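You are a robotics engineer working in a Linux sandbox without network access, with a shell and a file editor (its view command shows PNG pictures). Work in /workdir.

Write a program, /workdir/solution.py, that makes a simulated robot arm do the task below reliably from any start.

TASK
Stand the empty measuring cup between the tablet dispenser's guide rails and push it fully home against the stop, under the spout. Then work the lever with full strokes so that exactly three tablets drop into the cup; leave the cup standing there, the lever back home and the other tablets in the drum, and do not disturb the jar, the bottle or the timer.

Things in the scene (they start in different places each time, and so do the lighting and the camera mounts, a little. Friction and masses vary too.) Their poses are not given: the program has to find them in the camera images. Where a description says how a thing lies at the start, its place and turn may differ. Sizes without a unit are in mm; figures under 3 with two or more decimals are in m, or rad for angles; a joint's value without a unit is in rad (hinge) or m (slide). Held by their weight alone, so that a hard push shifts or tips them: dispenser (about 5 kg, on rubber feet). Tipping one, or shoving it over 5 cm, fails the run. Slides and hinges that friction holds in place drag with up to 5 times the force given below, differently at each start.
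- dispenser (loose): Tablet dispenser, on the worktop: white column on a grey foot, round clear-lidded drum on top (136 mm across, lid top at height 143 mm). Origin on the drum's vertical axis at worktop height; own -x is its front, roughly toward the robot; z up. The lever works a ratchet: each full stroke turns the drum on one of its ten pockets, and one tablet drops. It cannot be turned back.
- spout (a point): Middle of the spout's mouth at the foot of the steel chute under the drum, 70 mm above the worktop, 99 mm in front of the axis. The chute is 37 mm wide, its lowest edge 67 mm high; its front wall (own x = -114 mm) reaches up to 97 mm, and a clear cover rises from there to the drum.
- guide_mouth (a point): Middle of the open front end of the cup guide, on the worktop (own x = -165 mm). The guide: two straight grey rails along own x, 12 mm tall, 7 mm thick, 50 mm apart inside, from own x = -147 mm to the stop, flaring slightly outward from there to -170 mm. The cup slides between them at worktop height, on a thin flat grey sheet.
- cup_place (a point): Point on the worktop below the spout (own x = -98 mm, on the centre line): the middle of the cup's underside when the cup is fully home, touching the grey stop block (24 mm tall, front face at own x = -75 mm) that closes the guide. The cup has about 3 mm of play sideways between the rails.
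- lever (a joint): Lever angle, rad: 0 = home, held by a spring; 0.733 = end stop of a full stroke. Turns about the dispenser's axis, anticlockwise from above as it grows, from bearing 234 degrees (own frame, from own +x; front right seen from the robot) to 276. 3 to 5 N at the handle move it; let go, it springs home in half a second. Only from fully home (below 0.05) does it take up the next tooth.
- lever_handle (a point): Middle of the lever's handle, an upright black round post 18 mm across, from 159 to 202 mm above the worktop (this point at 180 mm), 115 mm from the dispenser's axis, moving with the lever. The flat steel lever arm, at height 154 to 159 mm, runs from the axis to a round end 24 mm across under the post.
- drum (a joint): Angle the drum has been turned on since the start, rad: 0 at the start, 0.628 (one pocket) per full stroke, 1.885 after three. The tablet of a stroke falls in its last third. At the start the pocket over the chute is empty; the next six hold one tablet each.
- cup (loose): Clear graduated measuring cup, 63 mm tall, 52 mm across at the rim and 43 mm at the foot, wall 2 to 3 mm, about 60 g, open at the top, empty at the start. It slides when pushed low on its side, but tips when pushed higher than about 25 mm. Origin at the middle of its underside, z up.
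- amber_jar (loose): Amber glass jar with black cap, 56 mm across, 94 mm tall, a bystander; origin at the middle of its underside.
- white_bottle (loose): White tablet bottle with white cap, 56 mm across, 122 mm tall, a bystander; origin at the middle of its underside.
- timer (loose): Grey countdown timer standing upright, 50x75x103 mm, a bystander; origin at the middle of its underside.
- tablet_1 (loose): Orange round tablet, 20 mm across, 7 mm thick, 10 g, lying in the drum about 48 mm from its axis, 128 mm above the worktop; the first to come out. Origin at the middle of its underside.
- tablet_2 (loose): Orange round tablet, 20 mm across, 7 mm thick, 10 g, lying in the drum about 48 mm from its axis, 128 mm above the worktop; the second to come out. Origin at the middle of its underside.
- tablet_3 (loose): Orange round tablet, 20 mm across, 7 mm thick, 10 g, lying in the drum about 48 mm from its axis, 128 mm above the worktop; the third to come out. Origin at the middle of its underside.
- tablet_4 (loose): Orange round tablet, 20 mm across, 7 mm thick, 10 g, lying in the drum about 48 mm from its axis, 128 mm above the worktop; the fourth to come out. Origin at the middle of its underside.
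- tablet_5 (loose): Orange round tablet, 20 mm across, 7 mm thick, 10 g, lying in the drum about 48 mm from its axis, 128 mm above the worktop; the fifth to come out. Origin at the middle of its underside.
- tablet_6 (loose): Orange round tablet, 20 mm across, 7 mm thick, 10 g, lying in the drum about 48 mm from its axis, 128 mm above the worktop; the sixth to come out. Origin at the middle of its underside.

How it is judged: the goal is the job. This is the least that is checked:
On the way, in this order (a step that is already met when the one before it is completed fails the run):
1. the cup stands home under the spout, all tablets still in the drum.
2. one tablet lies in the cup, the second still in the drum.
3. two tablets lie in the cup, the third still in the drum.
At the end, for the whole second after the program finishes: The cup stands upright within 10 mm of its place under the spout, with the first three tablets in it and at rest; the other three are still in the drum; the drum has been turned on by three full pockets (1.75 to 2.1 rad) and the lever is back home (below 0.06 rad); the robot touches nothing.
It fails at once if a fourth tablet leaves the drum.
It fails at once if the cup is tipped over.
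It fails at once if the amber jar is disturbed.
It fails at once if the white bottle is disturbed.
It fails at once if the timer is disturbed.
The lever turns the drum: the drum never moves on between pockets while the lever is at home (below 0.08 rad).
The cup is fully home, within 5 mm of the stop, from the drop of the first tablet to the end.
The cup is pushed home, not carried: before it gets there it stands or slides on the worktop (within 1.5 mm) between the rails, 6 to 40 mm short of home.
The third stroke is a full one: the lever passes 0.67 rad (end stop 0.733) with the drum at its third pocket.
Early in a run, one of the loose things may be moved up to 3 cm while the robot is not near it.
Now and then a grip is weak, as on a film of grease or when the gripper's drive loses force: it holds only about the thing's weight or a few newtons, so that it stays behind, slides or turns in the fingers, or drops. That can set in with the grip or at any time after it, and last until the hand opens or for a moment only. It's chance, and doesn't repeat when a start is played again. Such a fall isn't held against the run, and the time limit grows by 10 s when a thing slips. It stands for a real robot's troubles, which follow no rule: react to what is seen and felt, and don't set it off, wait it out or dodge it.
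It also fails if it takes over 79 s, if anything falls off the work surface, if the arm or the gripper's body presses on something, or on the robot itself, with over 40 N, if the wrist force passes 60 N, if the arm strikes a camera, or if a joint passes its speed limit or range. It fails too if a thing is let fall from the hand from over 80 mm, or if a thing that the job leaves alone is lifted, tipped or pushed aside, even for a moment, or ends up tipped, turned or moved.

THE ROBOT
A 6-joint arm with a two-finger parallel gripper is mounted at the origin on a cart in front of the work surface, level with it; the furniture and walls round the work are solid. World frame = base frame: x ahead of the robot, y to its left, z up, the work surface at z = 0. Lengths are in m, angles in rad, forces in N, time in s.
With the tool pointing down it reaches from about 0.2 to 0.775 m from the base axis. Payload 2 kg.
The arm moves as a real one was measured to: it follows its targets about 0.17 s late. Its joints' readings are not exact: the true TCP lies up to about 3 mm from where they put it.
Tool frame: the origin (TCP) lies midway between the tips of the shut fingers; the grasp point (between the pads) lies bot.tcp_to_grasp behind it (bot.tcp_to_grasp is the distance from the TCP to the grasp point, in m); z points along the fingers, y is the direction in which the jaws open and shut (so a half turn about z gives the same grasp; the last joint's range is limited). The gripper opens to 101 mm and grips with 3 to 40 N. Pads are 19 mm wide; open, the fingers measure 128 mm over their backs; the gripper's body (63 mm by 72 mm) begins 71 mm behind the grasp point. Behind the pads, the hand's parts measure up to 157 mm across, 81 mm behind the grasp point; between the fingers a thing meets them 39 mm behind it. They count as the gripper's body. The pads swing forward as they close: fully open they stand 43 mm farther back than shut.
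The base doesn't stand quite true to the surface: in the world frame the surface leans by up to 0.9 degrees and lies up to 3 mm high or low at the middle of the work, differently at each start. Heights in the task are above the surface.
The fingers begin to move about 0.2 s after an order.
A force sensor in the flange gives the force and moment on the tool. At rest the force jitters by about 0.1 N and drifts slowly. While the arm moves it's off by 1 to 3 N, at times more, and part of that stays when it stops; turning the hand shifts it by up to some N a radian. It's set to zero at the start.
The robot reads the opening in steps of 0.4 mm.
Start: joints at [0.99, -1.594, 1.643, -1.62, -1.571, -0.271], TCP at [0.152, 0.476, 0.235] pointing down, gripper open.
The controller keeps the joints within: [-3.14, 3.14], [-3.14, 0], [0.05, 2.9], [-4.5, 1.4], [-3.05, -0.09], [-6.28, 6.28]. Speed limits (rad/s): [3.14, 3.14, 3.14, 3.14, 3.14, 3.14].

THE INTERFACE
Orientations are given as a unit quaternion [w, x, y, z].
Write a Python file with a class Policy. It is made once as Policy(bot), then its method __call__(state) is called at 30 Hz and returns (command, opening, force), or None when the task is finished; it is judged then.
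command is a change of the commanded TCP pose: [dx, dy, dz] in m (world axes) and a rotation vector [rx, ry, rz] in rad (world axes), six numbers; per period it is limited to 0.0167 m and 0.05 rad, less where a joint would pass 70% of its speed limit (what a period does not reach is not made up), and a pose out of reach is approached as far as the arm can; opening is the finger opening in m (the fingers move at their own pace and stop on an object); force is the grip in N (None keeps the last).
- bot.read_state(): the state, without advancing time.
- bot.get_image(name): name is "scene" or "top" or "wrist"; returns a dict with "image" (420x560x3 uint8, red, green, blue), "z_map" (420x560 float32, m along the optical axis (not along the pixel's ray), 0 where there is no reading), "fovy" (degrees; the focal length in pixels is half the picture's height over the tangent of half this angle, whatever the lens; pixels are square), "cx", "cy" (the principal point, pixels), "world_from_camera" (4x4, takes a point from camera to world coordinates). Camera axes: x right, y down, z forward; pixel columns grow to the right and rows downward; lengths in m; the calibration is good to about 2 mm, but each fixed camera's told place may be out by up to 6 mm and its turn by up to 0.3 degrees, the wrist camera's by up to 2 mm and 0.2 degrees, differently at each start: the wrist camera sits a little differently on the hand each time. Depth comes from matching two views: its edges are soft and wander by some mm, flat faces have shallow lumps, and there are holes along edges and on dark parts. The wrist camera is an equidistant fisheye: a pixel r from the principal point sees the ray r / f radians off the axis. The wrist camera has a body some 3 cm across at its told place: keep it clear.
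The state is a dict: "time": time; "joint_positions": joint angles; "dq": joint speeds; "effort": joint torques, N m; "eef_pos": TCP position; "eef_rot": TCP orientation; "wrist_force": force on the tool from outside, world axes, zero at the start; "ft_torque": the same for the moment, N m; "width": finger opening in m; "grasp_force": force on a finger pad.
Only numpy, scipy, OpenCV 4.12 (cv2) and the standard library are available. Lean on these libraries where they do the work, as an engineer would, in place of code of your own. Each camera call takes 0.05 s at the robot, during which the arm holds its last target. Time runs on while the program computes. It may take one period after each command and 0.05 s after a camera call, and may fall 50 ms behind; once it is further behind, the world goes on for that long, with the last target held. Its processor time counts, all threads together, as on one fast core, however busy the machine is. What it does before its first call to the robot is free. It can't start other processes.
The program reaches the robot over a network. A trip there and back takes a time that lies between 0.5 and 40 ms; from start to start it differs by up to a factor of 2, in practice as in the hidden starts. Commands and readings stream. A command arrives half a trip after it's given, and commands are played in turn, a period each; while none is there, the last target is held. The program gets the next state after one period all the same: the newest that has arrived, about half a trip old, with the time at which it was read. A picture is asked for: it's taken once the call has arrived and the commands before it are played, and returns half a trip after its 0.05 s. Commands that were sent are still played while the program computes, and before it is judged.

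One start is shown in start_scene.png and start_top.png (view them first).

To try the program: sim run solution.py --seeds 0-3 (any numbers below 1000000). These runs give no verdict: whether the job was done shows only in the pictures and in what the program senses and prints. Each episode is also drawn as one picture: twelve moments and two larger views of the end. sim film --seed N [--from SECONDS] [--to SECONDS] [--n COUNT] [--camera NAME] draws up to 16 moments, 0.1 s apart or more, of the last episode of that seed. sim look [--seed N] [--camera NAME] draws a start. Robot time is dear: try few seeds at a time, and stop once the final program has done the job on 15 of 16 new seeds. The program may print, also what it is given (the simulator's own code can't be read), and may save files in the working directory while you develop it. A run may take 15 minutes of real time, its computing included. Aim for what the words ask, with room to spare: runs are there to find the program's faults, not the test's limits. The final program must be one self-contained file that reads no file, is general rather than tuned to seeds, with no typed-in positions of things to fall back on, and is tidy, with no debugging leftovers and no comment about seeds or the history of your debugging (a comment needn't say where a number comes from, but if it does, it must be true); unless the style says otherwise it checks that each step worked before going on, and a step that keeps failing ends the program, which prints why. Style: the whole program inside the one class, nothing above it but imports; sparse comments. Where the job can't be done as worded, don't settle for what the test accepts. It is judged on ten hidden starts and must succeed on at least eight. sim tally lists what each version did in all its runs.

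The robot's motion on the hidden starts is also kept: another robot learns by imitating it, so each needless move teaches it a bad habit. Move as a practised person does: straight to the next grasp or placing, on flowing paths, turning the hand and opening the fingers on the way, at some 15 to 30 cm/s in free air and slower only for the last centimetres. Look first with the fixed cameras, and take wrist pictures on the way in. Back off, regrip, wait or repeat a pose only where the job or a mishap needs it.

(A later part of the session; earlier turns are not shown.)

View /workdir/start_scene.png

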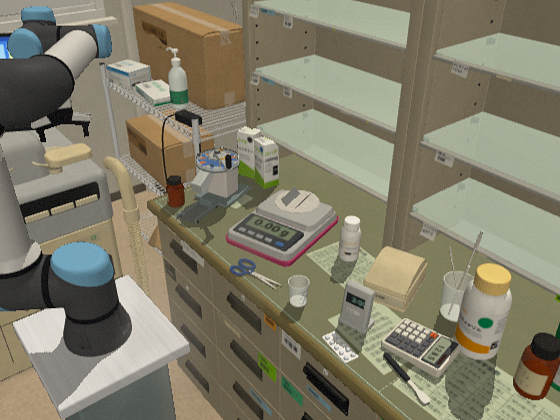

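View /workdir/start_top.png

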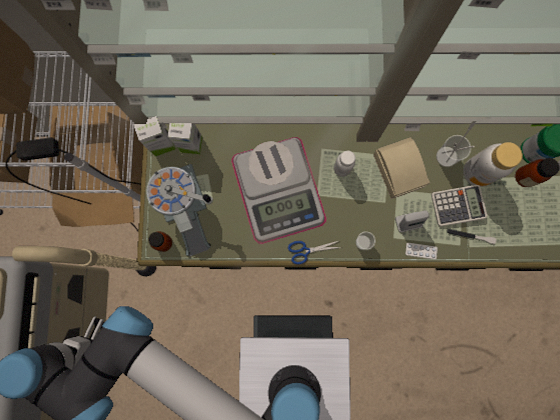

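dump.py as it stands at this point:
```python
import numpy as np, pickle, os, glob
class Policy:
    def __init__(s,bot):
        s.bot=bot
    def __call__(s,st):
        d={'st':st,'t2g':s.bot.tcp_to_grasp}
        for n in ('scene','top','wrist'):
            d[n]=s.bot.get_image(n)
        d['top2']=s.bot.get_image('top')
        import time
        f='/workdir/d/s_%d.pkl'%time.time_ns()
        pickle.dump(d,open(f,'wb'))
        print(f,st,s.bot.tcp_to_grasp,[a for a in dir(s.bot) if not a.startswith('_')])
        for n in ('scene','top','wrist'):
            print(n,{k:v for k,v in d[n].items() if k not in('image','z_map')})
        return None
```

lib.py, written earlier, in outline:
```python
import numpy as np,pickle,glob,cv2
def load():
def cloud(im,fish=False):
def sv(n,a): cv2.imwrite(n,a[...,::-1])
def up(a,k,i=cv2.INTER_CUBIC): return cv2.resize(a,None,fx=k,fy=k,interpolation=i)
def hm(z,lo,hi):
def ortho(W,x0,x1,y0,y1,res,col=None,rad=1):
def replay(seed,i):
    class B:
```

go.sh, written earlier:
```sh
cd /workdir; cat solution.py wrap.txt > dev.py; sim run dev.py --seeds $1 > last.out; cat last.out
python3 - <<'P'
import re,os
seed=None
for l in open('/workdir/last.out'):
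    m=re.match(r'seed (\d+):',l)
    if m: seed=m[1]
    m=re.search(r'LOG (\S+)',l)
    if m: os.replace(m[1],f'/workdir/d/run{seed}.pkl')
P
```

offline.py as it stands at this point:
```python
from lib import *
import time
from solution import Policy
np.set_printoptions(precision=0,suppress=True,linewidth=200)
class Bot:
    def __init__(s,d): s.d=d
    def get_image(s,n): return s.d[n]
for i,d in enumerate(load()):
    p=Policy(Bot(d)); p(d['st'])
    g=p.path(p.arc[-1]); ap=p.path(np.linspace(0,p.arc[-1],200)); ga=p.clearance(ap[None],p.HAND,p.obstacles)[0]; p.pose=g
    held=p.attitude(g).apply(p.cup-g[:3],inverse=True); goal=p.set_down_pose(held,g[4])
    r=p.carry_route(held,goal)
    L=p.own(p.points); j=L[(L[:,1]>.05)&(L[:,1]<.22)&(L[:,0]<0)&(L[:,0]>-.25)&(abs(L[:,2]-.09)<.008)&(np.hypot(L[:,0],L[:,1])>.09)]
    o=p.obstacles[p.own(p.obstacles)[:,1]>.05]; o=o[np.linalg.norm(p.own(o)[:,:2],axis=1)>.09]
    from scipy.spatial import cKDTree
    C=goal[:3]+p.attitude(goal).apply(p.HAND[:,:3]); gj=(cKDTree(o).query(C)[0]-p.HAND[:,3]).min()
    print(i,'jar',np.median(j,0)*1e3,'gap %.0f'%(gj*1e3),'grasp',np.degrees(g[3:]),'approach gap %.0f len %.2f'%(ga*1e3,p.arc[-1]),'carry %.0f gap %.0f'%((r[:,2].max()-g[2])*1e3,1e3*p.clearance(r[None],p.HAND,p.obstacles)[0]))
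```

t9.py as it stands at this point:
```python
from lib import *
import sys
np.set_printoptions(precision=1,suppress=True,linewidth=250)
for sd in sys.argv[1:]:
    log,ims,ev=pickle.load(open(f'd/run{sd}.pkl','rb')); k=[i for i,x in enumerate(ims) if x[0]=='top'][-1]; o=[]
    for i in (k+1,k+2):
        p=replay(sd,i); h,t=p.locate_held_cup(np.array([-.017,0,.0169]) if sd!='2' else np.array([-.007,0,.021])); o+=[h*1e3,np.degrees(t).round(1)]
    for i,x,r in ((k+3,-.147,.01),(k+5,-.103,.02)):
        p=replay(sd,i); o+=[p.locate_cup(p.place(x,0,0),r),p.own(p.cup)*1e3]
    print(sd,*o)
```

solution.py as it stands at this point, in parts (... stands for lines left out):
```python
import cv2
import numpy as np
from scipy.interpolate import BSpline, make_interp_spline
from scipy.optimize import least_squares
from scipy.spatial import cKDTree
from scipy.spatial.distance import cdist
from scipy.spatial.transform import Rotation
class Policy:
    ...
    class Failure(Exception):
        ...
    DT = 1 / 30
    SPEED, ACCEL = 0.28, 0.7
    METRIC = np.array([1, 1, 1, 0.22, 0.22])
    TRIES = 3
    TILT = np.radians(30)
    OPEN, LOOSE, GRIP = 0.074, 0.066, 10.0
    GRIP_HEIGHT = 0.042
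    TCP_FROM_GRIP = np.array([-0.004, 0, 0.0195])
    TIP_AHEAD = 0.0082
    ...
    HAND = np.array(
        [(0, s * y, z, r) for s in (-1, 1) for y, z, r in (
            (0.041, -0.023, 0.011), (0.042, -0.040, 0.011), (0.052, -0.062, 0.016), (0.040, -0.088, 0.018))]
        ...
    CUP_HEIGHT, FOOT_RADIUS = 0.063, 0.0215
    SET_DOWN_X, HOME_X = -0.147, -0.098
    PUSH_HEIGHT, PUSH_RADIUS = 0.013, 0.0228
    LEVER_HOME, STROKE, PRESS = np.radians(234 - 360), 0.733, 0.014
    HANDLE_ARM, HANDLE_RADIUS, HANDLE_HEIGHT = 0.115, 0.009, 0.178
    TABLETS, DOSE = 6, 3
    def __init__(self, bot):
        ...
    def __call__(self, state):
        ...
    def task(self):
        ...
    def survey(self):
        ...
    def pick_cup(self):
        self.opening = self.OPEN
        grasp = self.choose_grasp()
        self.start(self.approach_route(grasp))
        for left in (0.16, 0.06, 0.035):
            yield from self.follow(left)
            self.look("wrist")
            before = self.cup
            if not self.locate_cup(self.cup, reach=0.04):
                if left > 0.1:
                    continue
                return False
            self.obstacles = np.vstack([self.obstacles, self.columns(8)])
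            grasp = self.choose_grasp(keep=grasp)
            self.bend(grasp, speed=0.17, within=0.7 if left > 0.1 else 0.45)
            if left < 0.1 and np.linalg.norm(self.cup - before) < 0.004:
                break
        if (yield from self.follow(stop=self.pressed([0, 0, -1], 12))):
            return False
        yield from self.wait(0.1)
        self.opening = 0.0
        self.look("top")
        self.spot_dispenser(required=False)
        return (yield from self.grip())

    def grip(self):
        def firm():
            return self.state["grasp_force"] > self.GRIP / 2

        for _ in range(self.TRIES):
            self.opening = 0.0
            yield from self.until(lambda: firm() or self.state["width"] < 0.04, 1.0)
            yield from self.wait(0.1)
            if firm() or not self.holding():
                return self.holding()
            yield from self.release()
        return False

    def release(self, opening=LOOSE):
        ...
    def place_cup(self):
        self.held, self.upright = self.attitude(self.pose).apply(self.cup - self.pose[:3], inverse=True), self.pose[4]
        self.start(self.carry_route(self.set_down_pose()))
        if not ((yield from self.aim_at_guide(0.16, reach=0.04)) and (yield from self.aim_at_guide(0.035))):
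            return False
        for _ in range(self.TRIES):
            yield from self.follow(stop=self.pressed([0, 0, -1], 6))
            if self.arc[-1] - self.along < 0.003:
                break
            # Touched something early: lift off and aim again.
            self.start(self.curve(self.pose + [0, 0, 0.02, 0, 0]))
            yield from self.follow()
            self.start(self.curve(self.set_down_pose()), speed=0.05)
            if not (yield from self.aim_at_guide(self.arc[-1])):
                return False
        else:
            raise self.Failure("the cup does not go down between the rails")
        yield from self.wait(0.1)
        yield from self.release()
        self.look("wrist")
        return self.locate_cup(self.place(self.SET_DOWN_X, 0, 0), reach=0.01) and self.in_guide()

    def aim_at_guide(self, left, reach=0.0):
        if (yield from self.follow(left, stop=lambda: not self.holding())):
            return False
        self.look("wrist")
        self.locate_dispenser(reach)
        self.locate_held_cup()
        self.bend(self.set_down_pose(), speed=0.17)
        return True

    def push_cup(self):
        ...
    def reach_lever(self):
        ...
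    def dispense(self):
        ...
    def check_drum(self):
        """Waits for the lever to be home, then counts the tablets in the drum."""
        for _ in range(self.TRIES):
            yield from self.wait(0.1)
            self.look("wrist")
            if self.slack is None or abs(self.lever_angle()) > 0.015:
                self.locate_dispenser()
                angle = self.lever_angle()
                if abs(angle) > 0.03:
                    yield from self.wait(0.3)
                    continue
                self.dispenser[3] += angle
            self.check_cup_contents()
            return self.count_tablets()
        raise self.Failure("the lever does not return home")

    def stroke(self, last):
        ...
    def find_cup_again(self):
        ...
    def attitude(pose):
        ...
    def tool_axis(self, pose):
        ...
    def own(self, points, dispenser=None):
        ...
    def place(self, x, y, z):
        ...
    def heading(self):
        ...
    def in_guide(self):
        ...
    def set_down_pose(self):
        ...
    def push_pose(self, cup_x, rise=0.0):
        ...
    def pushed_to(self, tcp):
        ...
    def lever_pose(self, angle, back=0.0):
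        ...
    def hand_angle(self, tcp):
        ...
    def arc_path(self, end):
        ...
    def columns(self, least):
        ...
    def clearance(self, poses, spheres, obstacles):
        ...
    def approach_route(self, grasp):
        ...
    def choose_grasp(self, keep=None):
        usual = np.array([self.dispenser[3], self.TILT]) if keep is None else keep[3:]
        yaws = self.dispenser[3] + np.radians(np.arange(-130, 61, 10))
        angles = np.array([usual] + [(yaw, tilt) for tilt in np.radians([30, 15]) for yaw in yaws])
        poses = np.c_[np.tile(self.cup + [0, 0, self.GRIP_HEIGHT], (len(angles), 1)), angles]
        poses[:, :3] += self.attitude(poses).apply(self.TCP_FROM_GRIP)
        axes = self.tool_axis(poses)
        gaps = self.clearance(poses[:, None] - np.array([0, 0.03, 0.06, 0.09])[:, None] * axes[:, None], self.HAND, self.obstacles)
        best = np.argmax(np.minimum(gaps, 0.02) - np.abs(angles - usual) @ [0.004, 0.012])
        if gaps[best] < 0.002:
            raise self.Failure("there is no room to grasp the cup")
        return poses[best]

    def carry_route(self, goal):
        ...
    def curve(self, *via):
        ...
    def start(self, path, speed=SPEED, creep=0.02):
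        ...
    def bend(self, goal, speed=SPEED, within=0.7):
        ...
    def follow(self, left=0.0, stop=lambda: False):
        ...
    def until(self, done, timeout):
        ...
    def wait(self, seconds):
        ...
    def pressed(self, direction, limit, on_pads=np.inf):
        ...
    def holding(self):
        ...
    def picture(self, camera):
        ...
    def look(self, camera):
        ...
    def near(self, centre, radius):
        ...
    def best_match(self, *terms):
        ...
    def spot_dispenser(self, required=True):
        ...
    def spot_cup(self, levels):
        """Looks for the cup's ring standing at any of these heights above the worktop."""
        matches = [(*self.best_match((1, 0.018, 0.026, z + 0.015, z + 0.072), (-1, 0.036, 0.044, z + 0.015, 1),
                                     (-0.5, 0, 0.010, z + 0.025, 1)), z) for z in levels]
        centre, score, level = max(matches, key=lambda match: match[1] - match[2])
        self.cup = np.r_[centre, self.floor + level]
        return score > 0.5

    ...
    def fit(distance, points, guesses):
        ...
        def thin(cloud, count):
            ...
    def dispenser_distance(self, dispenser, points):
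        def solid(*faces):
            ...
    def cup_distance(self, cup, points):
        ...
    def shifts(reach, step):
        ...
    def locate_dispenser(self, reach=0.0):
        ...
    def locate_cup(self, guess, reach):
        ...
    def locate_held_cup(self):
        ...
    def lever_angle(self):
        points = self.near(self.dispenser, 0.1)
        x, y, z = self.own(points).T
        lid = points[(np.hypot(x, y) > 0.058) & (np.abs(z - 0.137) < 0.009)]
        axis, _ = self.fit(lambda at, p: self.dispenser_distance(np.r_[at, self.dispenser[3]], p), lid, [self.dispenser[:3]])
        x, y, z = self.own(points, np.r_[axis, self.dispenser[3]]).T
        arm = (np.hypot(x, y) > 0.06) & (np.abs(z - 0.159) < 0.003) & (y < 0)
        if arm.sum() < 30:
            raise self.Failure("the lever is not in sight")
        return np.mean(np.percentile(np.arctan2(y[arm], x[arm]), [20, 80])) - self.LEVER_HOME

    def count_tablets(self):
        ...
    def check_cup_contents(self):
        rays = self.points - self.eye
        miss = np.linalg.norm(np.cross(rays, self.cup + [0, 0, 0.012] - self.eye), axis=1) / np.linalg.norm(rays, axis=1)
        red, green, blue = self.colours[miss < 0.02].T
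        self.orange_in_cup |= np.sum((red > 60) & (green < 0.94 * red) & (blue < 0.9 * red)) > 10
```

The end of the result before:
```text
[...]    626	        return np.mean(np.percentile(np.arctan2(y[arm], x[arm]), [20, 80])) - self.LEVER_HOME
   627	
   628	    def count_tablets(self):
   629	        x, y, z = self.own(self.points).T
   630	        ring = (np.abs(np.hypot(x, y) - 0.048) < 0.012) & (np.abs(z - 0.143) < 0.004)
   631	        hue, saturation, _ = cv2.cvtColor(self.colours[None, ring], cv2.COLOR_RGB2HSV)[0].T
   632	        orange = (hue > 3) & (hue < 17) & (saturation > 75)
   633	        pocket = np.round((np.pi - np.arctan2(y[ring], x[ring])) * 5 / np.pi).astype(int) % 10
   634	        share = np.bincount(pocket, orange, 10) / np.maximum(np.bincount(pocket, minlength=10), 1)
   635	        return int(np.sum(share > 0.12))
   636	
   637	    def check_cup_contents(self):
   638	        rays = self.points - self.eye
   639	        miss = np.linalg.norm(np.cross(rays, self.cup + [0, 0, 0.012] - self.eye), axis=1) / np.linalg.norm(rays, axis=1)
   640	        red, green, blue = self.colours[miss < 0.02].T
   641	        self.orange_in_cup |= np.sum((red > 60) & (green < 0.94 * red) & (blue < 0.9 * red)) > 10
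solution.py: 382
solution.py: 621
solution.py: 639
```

```bash
cd /workdir; python3 - <<'E'
s=open('solution.py').read()
def rep(a,b,n=1):
    global s
    assert s.count(a)>=1,a
    s=s.replace(a,b)
rep('''        yield from self.wait(0.1)
        self.opening = 0.0
        self.look("top")
''','''        self.opening = 0.0
        yield
        self.look("top")
''')
rep('''            yield from self.follow(stop=self.pressed([0, 0, -1], 6))
''','''            touched = self.pressed([0, 0, -1], 6)
            yield from self.follow(stop=lambda: touched() or not self.holding())
''')
rep('# Touched something early: lift off and aim again.','# Stopped short of the worktop: lift off and aim again.')
rep('''        if (yield from self.follow(left, stop=lambda: not self.holding())):
            return False
''','''        yield from self.follow(left, stop=lambda: not self.holding())
        if not self.holding():
            return False
''')
rep('''        axis, _ = self.fit(lambda at, p: self.dispenser_distance(np.r_[at, self.dispenser[3]], p), lid, [self.dispenser[:3]])
        x, y, z = self.own(points, np.r_[axis, self.dispenser[3]]).T
''','''        yaw = self.dispenser[3]
        axis, _ = self.fit(lambda at, p: self.dispenser_distance(np.r_[at, yaw], p), lid, [self.dispenser[:3]])
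        x, y, z = self.own(points, np.r_[axis, yaw]).T
''')
rep('''        rays = self.points - self.eye
        miss = np.linalg.norm(np.cross(rays, self.cup + [0, 0, 0.012] - self.eye), axis=1) / np.linalg.norm(rays, axis=1)
''','''        rays, contents = self.points - self.eye, self.cup + [0, 0, 0.012] - self.eye
        miss = np.linalg.norm(np.cross(rays, contents), axis=1) / np.linalg.norm(rays, axis=1)
''')
rep('''        gaps = self.clearance(poses[:, None] - np.array([0, 0.03, 0.06, 0.09])[:, None] * axes[:, None], self.HAND, self.obstacles)
''','''        ways_in = poses[:, None] - np.array([0, 0.03, 0.06, 0.09])[:, None] * axes[:, None]
        gaps = self.clearance(ways_in, self.HAND, self.obstacles)
''')
open('solution.py','w').write(s)
E
sim run dump.py --seeds 100-123 | grep -c "^seed"
cat > offline.py <<'E'
from lib import *
from solution import Policy
np.set_printoptions(precision=0,suppress=True,linewidth=200)
class Bot:
    def __init__(s,d): s.d=d
    def get_image(s,n): return s.d[n]
T=[]
for i,d in enumerate(load()):
    p=Policy(Bot(d)); p(d['st'])
    sc=[]; P=p.points
    for terms in (((1, 0.018, 0.026, 0.015, 0.072), (-1, 0.036, 0.044, 0.015, 1),(-0.5, 0, 0.010, 0.025, 1)),((1, 0.018, 0.026, 0.015, 0.072), (-1, 0.036, 0.044, 0.015, 1),(-0.5, 0, 0.010, 0.015, 1))):
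        p.points=P; a=p.best_match(*terms)[1]; p.points=P[np.linalg.norm(P[:,:2]-p.cup[:2],axis=1)>.035]; sc+=[round(float(a),2),round(float(p.best_match(*terms)[1]),2)]
    p.points=P; b=p.best_match((1,0,.016,.112,.13),(-1,.038,.046,.05,1))[0]
    g=p.path(p.arc[-1]); ap=p.path(np.linspace(0,p.arc[-1],200)); ga=p.clearance(ap[None],p.HAND,p.obstacles)[0]; p.pose=g
    p.held=p.attitude(g).apply(p.cup-g[:3],inverse=True); p.upright=g[4]; goal=p.set_down_pose()
    r=p.carry_route(goal)
    print(i,sc,'bottle',(b-p.cup[:2])*1e3,'yaw %.0f'%np.degrees(p.dispenser[3]),'grasp',np.degrees(g[3:]),'approach gap %.0f len %.2f'%(ga*1e3,p.arc[-1]),'carry %.0f minx %.3f gap %.0f'%((r[:,2].max()-g[2])*1e3,r[:,0].min(),1e3*p.clearance(r[None],p.HAND,p.obstacles)[0]))
E
python3 offline.py
```

```text
24
0 [0.89, 0.39, 0.89, 0.11] bottle [156.  84.] yaw 23 grasp [23. 30.] approach gap 25 len 0.91 carry 75 minx 0.437 gap 21
1 [0.88, 0.41, 0.88, 0.14] bottle [160.  -8.] yaw 23 grasp [23. 30.] approach gap 25 len 0.83 carry 75 minx 0.409 gap 17
2 [0.79, 0.46, 0.79, 0.12] bottle [-72. -76.] yaw 17 grasp [17. 15.] approach gap 22 len 0.90 carry 90 minx 0.424 gap 22
3 [0.82, 0.5, 0.82, 0.11] bottle [68. 60.] yaw 25 grasp [25. 30.] approach gap 25 len 0.93 carry 75 minx 0.425 gap 17
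4 [0.75, 0.46, 0.75, 0.1] bottle [112. -20.] yaw 23 grasp [-7. 30.] approach gap 21 len 0.88 carry 75 minx 0.425 gap 18
5 [0.77, 0.43, 0.7, 0.16] bottle [88. 32.] yaw 15 grasp [-25.  30.] approach gap 25 len 0.98 carry 90 minx 0.461 gap 19
6 [0.71, 0.38, 0.71, 0.11] bottle [148.  40.] yaw 12 grasp [12. 30.] approach gap 25 len 0.89 carry 75 minx 0.436 gap 25
7 [0.9, 0.41, 0.9, 0.1] bottle [80. 12.] yaw 11 grasp [11. 30.] approach gap 25 len 0.90 carry 75 minx 0.416 gap 21
8 [0.81, 0.42, 0.81, 0.11] bottle [120.  48.] yaw 16 grasp [16. 30.] approach gap 24 len 0.91 carry 75 minx 0.418 gap 23
9 [0.8, 0.36, 0.8, 0.24] bottle [188.  72.] yaw 16 grasp [16. 30.] approach gap 25 len 0.94 carry 75 minx 0.415 gap 19
10 [0.81, 0.38, 0.81, 0.13] bottle [120.  64.] yaw 15 grasp [15. 30.] approach gap 25 len 0.95 carry 75 minx 0.459 gap 17
11 [0.85, 0.4, 0.85, 0.11] bottle [ 76. -12.] yaw 16 grasp [16. 30.] approach gap 25 len 0.89 carry 75 minx 0.409 gap 21
12 [0.85, 0.46, 0.85, 0.16] bottle [176.  24.] yaw 18 grasp [18. 30.] approach gap 25 len 0.89 carry 75 minx 0.432 gap 19
13 [0.86, 0.35, 0.86, 0.09] bottle [136.  92.] yaw 20 grasp [20. 30.] approach gap 25 len 0.95 carry 75 minx 0.428 gap 20
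14 [0.77, 0.41, 0.77, 0.17] bottle [140. 116.] yaw 24 grasp [24. 30.] approach gap 25 len 0.93 carry 90 minx 0.464 gap 16
15 [0.86, 0.43, 0.86, 0.11] bottle [88. 16.] yaw 14 grasp [14. 30.] approach gap 23 len 0.94 carry 75 minx 0.426 gap 20
16 [0.78, 0.41, 0.78, 0.09] bottle [168.  88.] yaw 10 grasp [30. 30.] approach gap 22 len 0.89 carry 75 minx 0.424 gap 22
17 [0.8, 0.39, 0.8, 0.1] bottle [92.  4.] yaw 16 grasp [16. 30.] approach gap 25 len 0.87 carry 75 minx 0.406 gap 18
18 [0.78, 0.45, 0.78, 0.15] bottle [176. 120.] yaw 21 grasp [31. 30.] approach gap 21 len 0.98 carry 75 minx 0.409 gap 20
19 [0.85, 0.47, 0.85, 0.11] bottle [172.  -8.] yaw 16 grasp [16. 30.] approach gap 25 len 0.89 carry 75 minx 0.409 gap 16
20 [0.82, 0.39, 0.82, 0.16] bottle [180.  80.] yaw 14 grasp [14. 30.] approach gap 25 len 0.94 carry 75 minx 0.421 gap 17
21 [0.76, 0.41, 0.76, 0.14] bottle [180. 132.] yaw 18 grasp [18. 30.] approach gap 25 len 0.95 carry 75 minx 0.457 gap 20
22 [0.82, 0.41, 0.82, 0.12] bottle [192.  16.] yaw 18 grasp [18. 30.] approach gap 25 len 0.87 carry 75 minx 0.460 gap 14
23 [0.84, 0.44, 0.84, 0.11] bottle [176.  52.] yaw 23 grasp [23. 30.] approach gap 25 len 0.89 carry 75 minx 0.414 gap 25
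24 [0.79, 0.38, 0.79, 0.12] bottle [88.  0.] yaw 15 grasp [15. 30.] approach gap 25 len 0.90 carry 90 minx 0.441 gap 18
25 [0.85, 0.41, 0.85, 0.13] bottle [68. 28.] yaw 20 grasp [-10.  30.] approach gap 20 len 0.96 carry 75 minx 0.399 gap 16
26 [0.82, 0.43, 0.82, 0.08] bottle [124.  36.] yaw 8 grasp [ 8. 30.] approach gap 25 len 0.91 carry 75 minx 0.404 gap 20
27 [0.92, 0.46, 0.92, 0.12] bottle [104. -24.] yaw 14 grasp [14. 30.] approach gap 25 len 0.89 carry 75 minx 0.429 gap 20
28 [0.75, 0.42, 0.75, 0.14] bottle [144.  20.] yaw 9 grasp [ 9. 30.] approach gap 25 len 0.89 carry 75 minx 0.414 gap 16
29 [0.88, 0.46, 0.88, 0.09] bottle [212. -12.] yaw 27 grasp [27. 30.] approach gap 25 len 0.86 carry 75 minx 0.429 gap 25
30 [0.76, 0.38, 0.76, 0.09] bottle [200.  96.] yaw 28 grasp [28. 30.] approach gap 25 len 0.93 carry 75 minx 0.404 gap 21
31 [0.74, 0.4, 0.74, 0.09] bottle [236. 136.] yaw 8 grasp [ 8. 30.] approach gap 25 len 0.94 carry 75 minx 0.408 gap 18
32 [0.87, 0.44, 0.87, 0.17] bottle [184.  68.] yaw 19 grasp [19. 30.] approach gap 25 len 0.89 carry 75 minx 0.425 gap 20
33 [0.84, 0.41, 0.84, 0.13] bottle [160.  36.] yaw 17 grasp [17. 30.] approach gap 25 len 0.88 carry 75 minx 0.404 gap 23
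34 [0.82, 0.46, 0.82, 0.12] bottle [220.  32.] yaw 33 grasp [33. 30.] approach gap 25 len 0.84 carry 75 minx 0.422 gap 15
35 [0.85, 0.39, 0.85, 0.14] bottle [116.  32.] yaw 27 grasp [27. 30.] approach gap 25 len 0.89 carry 75 minx 0.438 gap 25
36 [0.9, 0.4, 0.9, 0.18] bottle [212.  12.] yaw 17 grasp [17. 30.] approach gap 25 len 0.84 carry 75 minx 0.403 gap 25
37 [0.76, 0.41, 0.76, 0.09] bottle [180.  48.] yaw 13 grasp [13. 30.] approach gap 25 len 0.89 carry 75 minx 0.432 gap 22
38 [0.89, 0.42, 0.89, 0.09] bottle [104.  24.] yaw 28 grasp [28. 30.] approach gap 25 len 0.90 carry 75 minx 0.459 gap 16
39 [0.78, 0.43, 0.78, 0.08] bottle [236. 124.] yaw 14 grasp [14. 30.] approach gap 25 len 0.96 carry 75 minx 0.433 gap 25
```

```bash
cd /workdir; sed -i 's/(-0.5, 0, 0.010, z + 0.025, 1)/(-0.5, 0, 0.010, z + 0.015, 1)/; s/return score > 0.5$/return score > 0.4/' solution.py
cat > insp.txt <<'E'

_B3=Policy
class Policy(_B3):
    def task(s):
        yield from super().task()
        for k in range(3):
            s.picture('wrist'); yield from s.wait(0.4)
        v=s.push_pose(-0.17,rise=0.075); v[4]=np.radians(50)
        s.start(s.curve(v+[0,0,.09,0,0],v)); yield from s.follow(); yield from s.wait(.3); s.look('wrist')
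        s.locate_dispenser(); s.locate_cup(s.place(-.099,0,0),.01)
E
sed 's/cat solution.py wrap.txt/cat solution.py wrap.txt insp.txt/' go.sh > goi.sh; bash goi.sh 14,15,109,118 | grep -v -E "LOG|drawn|printed"
cat > insp.py <<'E'
from lib import *
import sys
rows=[]
for sd in sys.argv[1:]:
    log,ims,ev=pickle.load(open(f'd/run{sd}.pkl','rb')); n=len(ims); row=[]
    print(sd,[e.split(') ',1)[1][:70] for e in ev if 'locate_cup' in e][-1], [round(float(e.split()[-1]),3) for e in ev if 'lever_angle' in e], [e.split('ms)')[1] for e in ev if 'held' in e],[e.split('array')[-1] for e in ev if 'locate_cup' in e][-4:])
    for i in range(n-4,n):
        p=replay(sd,i); im=ims[i][2]; T=im['world_from_camera']; c=p.lean.apply(p.place(-.099,0,.012)); d=(c-T[:3,3])@T[:3,:3]
        th=np.arccos(d[2]/np.linalg.norm(d)); f=210/np.tan(np.radians(im['fovy'])/2); uv=d[:2]/np.linalg.norm(d[:2])*th*f+[im['cx'],im['cy']]
        row.append(up(cv2.getRectSubPix(im['image'],(105,105),tuple(uv)),4))
    rows.append(np.hstack(row))
sv('a.png',np.vstack(rows))
E
python3 insp.py 14 15 109 118
```

View /workdir/a.png

```text
seed 14: stopped at 25.86 s: the arm or the gripper's body pressed on something with over 40 N (25.86 s)
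  peaks (forces smoothed over 0.04 s; joint_speed as a share of its limit): {'wrist_N': 7.26, 'joint_speed': 0.42}
    Done at 23.2 s: the cup is home and three tablets are dispensed.
seed 15: ran (27.46 s)
  peaks (forces smoothed over 0.04 s; joint_speed as a share of its limit): {'wrist_N': 10.42, 'joint_speed': 0.49}
    Done at 22.9 s: the cup is home and three tablets are dispensed.
seed 109: ran (27.32 s, 0.05 s of it while the program computed)
  peaks (forces smoothed over 0.04 s; joint_speed as a share of its limit): {'wrist_N': 8.24, 'joint_speed': 0.5}
    Done at 22.8 s: the cup is home and three tablets are dispensed.
seed 118: ran (26.93 s)
  peaks (forces smoothed over 0.04 s; joint_speed as a share of its limit): {'wrist_N': 9.78, 'joint_speed': 0.47}
    Done at 22.4 s: the cup is home and three tablets are dispensed.
4 run
Traceback (most recent call last):
  File "/workdir/insp.py", line 5, in <module>
    log,ims,ev=pickle.load(open(f'd/run{sd}.pkl','rb')); n=len(ims); row=[]
                           ~~~~^^^^^^^^^^^^^^^^^^^^^^^
FileNotFoundError: [Errno 2] No such file or directory: 'd/run14.pkl'
```

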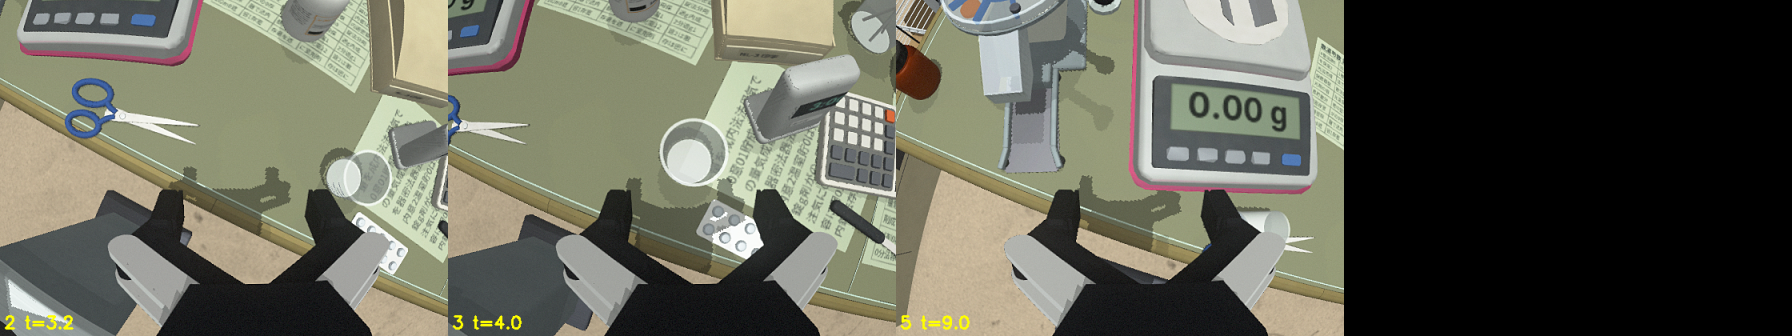

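```bash
cd /workdir; sim film --seed 14 --from 25.2 --to 25.9 --n 4 --camera scene; python3 insp.py 15 109 118; python3 -c "
from lib import *
np.set_printoptions(precision=2,suppress=True)
for sd in (0,1,2,3,4,5,6,7,8,9,10,11,12,15,109,118):
    log=pickle.load(open(f'd/run{sd}.pkl','rb'))[0]
    Q=np.array([l[0]['joint_positions'] for l in log if not l[3].startswith(('follow','wait')) and l[3]]); print(sd,Q.min(0),Q.max(0), log[-1][0]['joint_positions'] if sd>12 else '')
"
```

View /workdir/a.png

```text
picture: /workdir/pics/part_0_14.png
15 (True, array([471.9, 332. ,  -1.4]), array([-99.2,   2. ,  -0. ])) [-0.005, 0.459, 0.744, -0.003, 0.742, -0.002, 0.741, -0.003] [' (array([-16.5,   0.8,  16.9]), 30.54998148676677)', ' (array([-16.7,   0.9,  16.8]), 30.723501826902442)'] ['([-147.3,    0.2,    0.3]))', '([-121.5,    1.2,   -0.3]))', '([-99. ,   1.5,  -0.2]))', '([-99.2,   2. ,  -0. ]))']
109 (True, array([457.1, 294.5,   4.3]), array([-99. ,   1.5,  -0.1])) [-0.001, 0.43, 0.727, 0.002, 0.73, 0.008, 0.727, 0.003] [' (array([-16.2,   1.3,  16.6]), 29.94539856192603)', ' (array([-16.1,   1.1,  16.6]), 29.89015867430581)'] ['([-147.6,   -0. ,   -0.1]))', '([-121.1,    1.2,   -0.4]))', '([-99.7,   2.5,  -0.4]))', '([-99. ,   1.5,  -0.1]))']
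118 (True, array([474.9, 301.9,  -2.5]), array([-99.1,  -0.4,  -0.2])) [0.005, 0.462, 0.736, -0.004, 0.741, -0.003, 0.736, -0.005] [' (array([-14.5,   0.2,  15.3]), 34.74363556561812)', ' (array([-14.4,   0.1,  15.3]), 34.73104201005125)'] ['([-148.2,    0.3,    0.2]))', '([-119.5,   -0.6,   -0.3]))', '([-99.6,  -1.6,  -0.3]))', '([-99.1,  -0.4,  -0.2]))']
0 [-1.08 -2.26  1.64 -3.09 -1.87 -1.5 ] [ 0.99 -1.41  2.62 -1.62 -1.05  0.55] 
1 [-1.05 -2.32  1.64 -3.11 -1.88 -1.47] [ 0.99 -1.48  2.65 -1.62 -1.05  0.58] 
2 [-0.64 -1.98  1.64 -3.12 -1.92 -0.97] [ 0.99 -1.29  2.62 -1.62 -1.36  0.69] 
3 [-1.02 -2.23  1.64 -3.1  -1.81 -1.52] [ 0.99 -1.35  2.7  -1.62 -1.07  0.44] 
4 [-0.94 -2.37  1.64 -3.15 -1.87 -0.93] [ 0.99 -1.45  2.6  -1.62 -1.19  0.57] 
5 [-0.7  -2.18  1.64 -3.11 -1.93 -0.58] [ 0.99 -1.3   2.52 -1.62 -1.36  0.7 ] 
6 [-0.97 -2.26  1.64 -3.09 -2.   -1.24] [ 0.99 -1.44  2.57 -1.62 -1.09  0.91] 
7 [-1.06 -2.29  1.64 -3.08 -2.02 -1.27] [ 0.99 -1.46  2.58 -1.62 -1.08  1.  ] 
8 [-1.23 -2.4   1.64 -3.16 -1.98 -1.61] [ 0.99 -1.47  2.61 -1.55 -1.05  0.86] 
9 [-0.98 -2.24  1.64 -3.12 -2.   -1.31] [ 0.99 -1.4   2.63 -1.62 -1.08  0.91] 
10 [-1.2  -2.36  1.64 -3.3  -2.   -1.54] [ 0.99 -1.38  2.55 -1.6  -1.05  0.91] 
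11 [-0.92 -2.18  1.64 -3.14 -2.   -1.87] [ 0.99 -1.32  2.58 -1.62 -1.05  0.93] 
12 [-1.24 -2.39  1.64 -3.12 -1.99 -1.57] [ 0.99 -1.44  2.58 -1.59 -1.05  0.87] 
15 [-0.96 -2.19  1.64 -3.07 -2.04 -1.24] [ 0.99 -1.35  2.49 -1.62 -1.09  1.06] [ 0.65 -1.52  2.65 -3.52 -1.92  0.31]
109 [-1.03 -2.29  1.64 -3.09 -2.04 -1.23] [ 0.99 -1.45  2.57 -1.62 -1.1   1.07] [ 0.64 -1.57  2.72 -3.53 -1.95  0.34]
118 [-1.31 -2.46  1.64 -3.26 -1.96 -1.69] [ 0.99 -1.45  2.61 -1.51 -1.05  0.79] [ 0.24 -1.67  2.83 -3.6  -1.48 -0.08]
```

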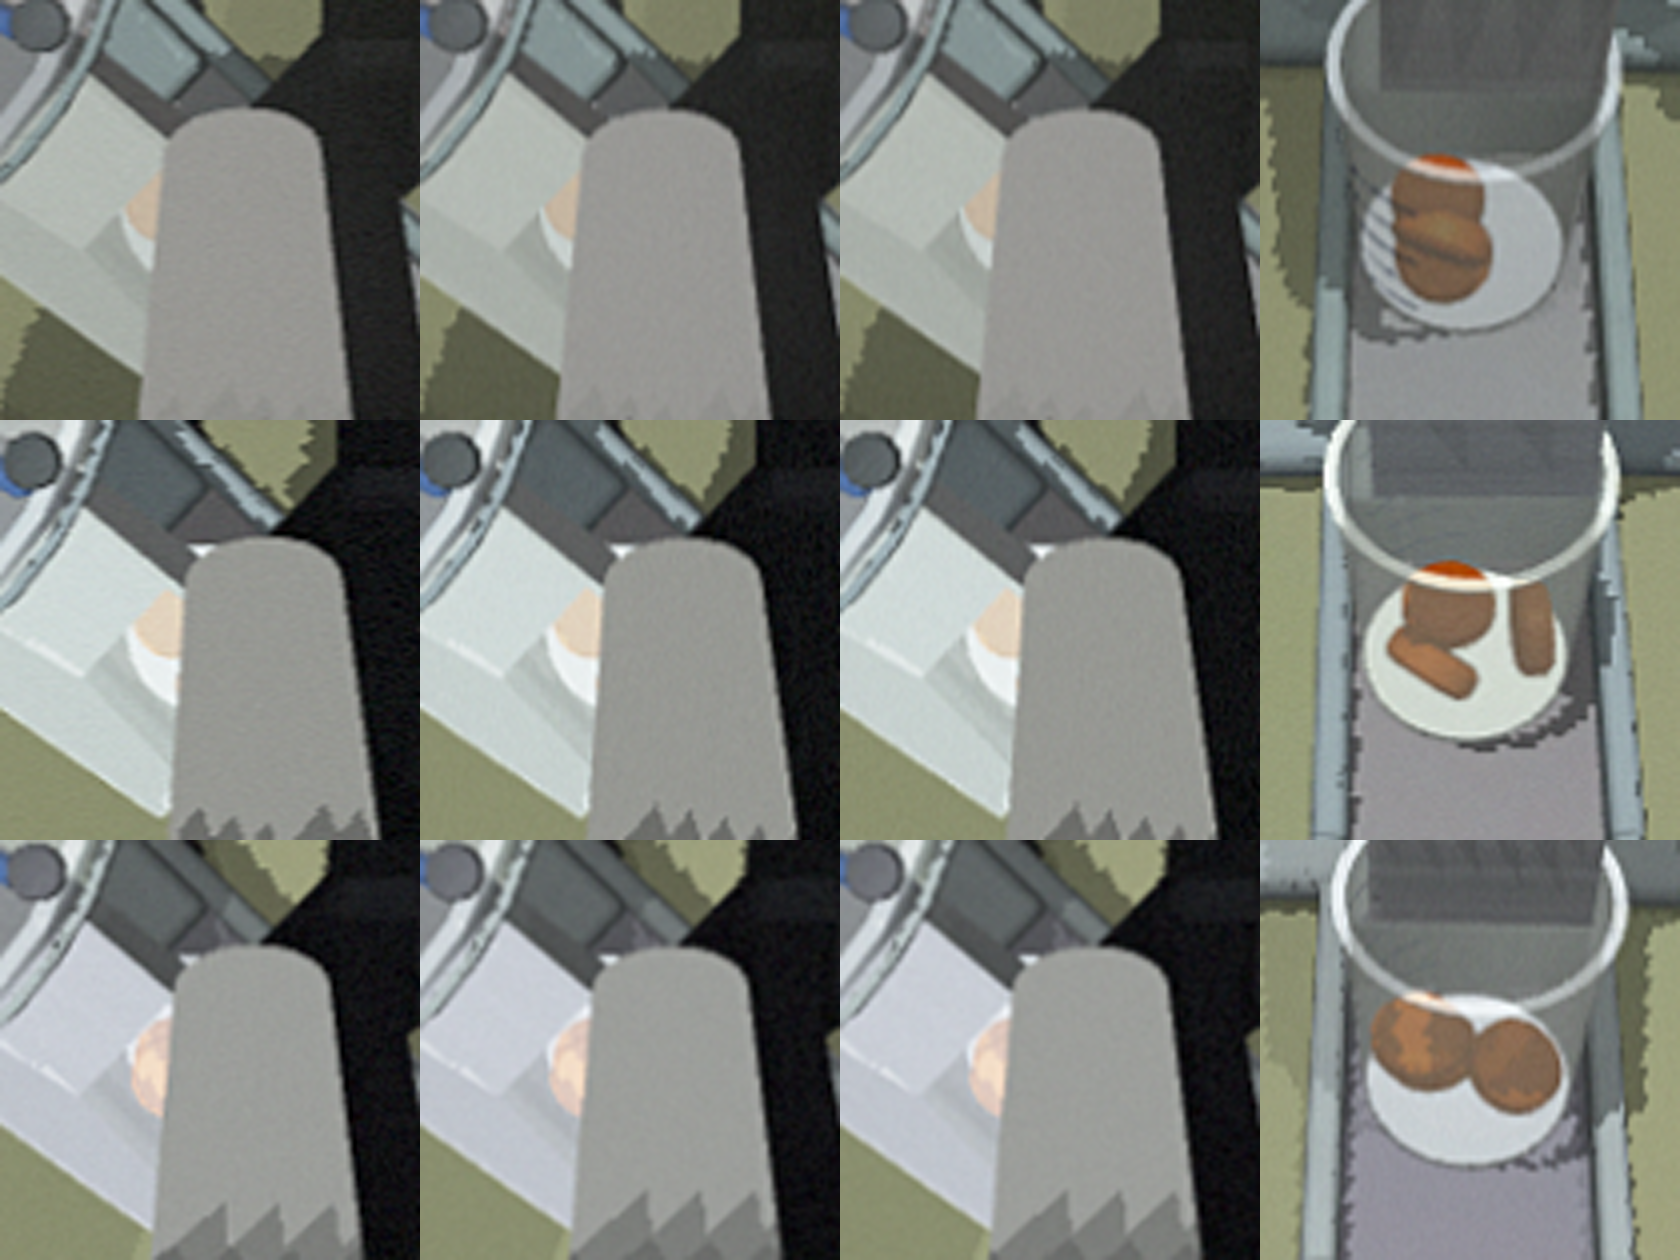

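```bash
cd /workdir; python3 -c "
from lib import *
log,ims,ev=pickle.load(open('d/run118.pkl','rb')); n=len(ims); row=[]
for i in list(range(n-10,n-4))+[n-2,n-1]:
    p=replay(118,i); im=ims[i][2]; T=im['world_from_camera']; c=p.lean.apply(p.place(-.099,0,.012)); d=(c-T[:3,3])@T[:3,:3]
    th=np.arccos(d[2]/np.linalg.norm(d)); f=210/np.tan(np.radians(im['fovy'])/2); uv=d[:2]/np.linalg.norm(d[:2])*th*f+[im['cx'],im['cy']]
    row.append(up(cv2.getRectSubPix(im['image'],(70,70),tuple(uv)),6))
sv('a.png',np.vstack([np.hstack(row[:4]),np.hstack(row[4:]),up(ims[-1][2]['image'][:330],3)]))
"
```

View /workdir/a.png

View /workdir/pics/part_0_14.png

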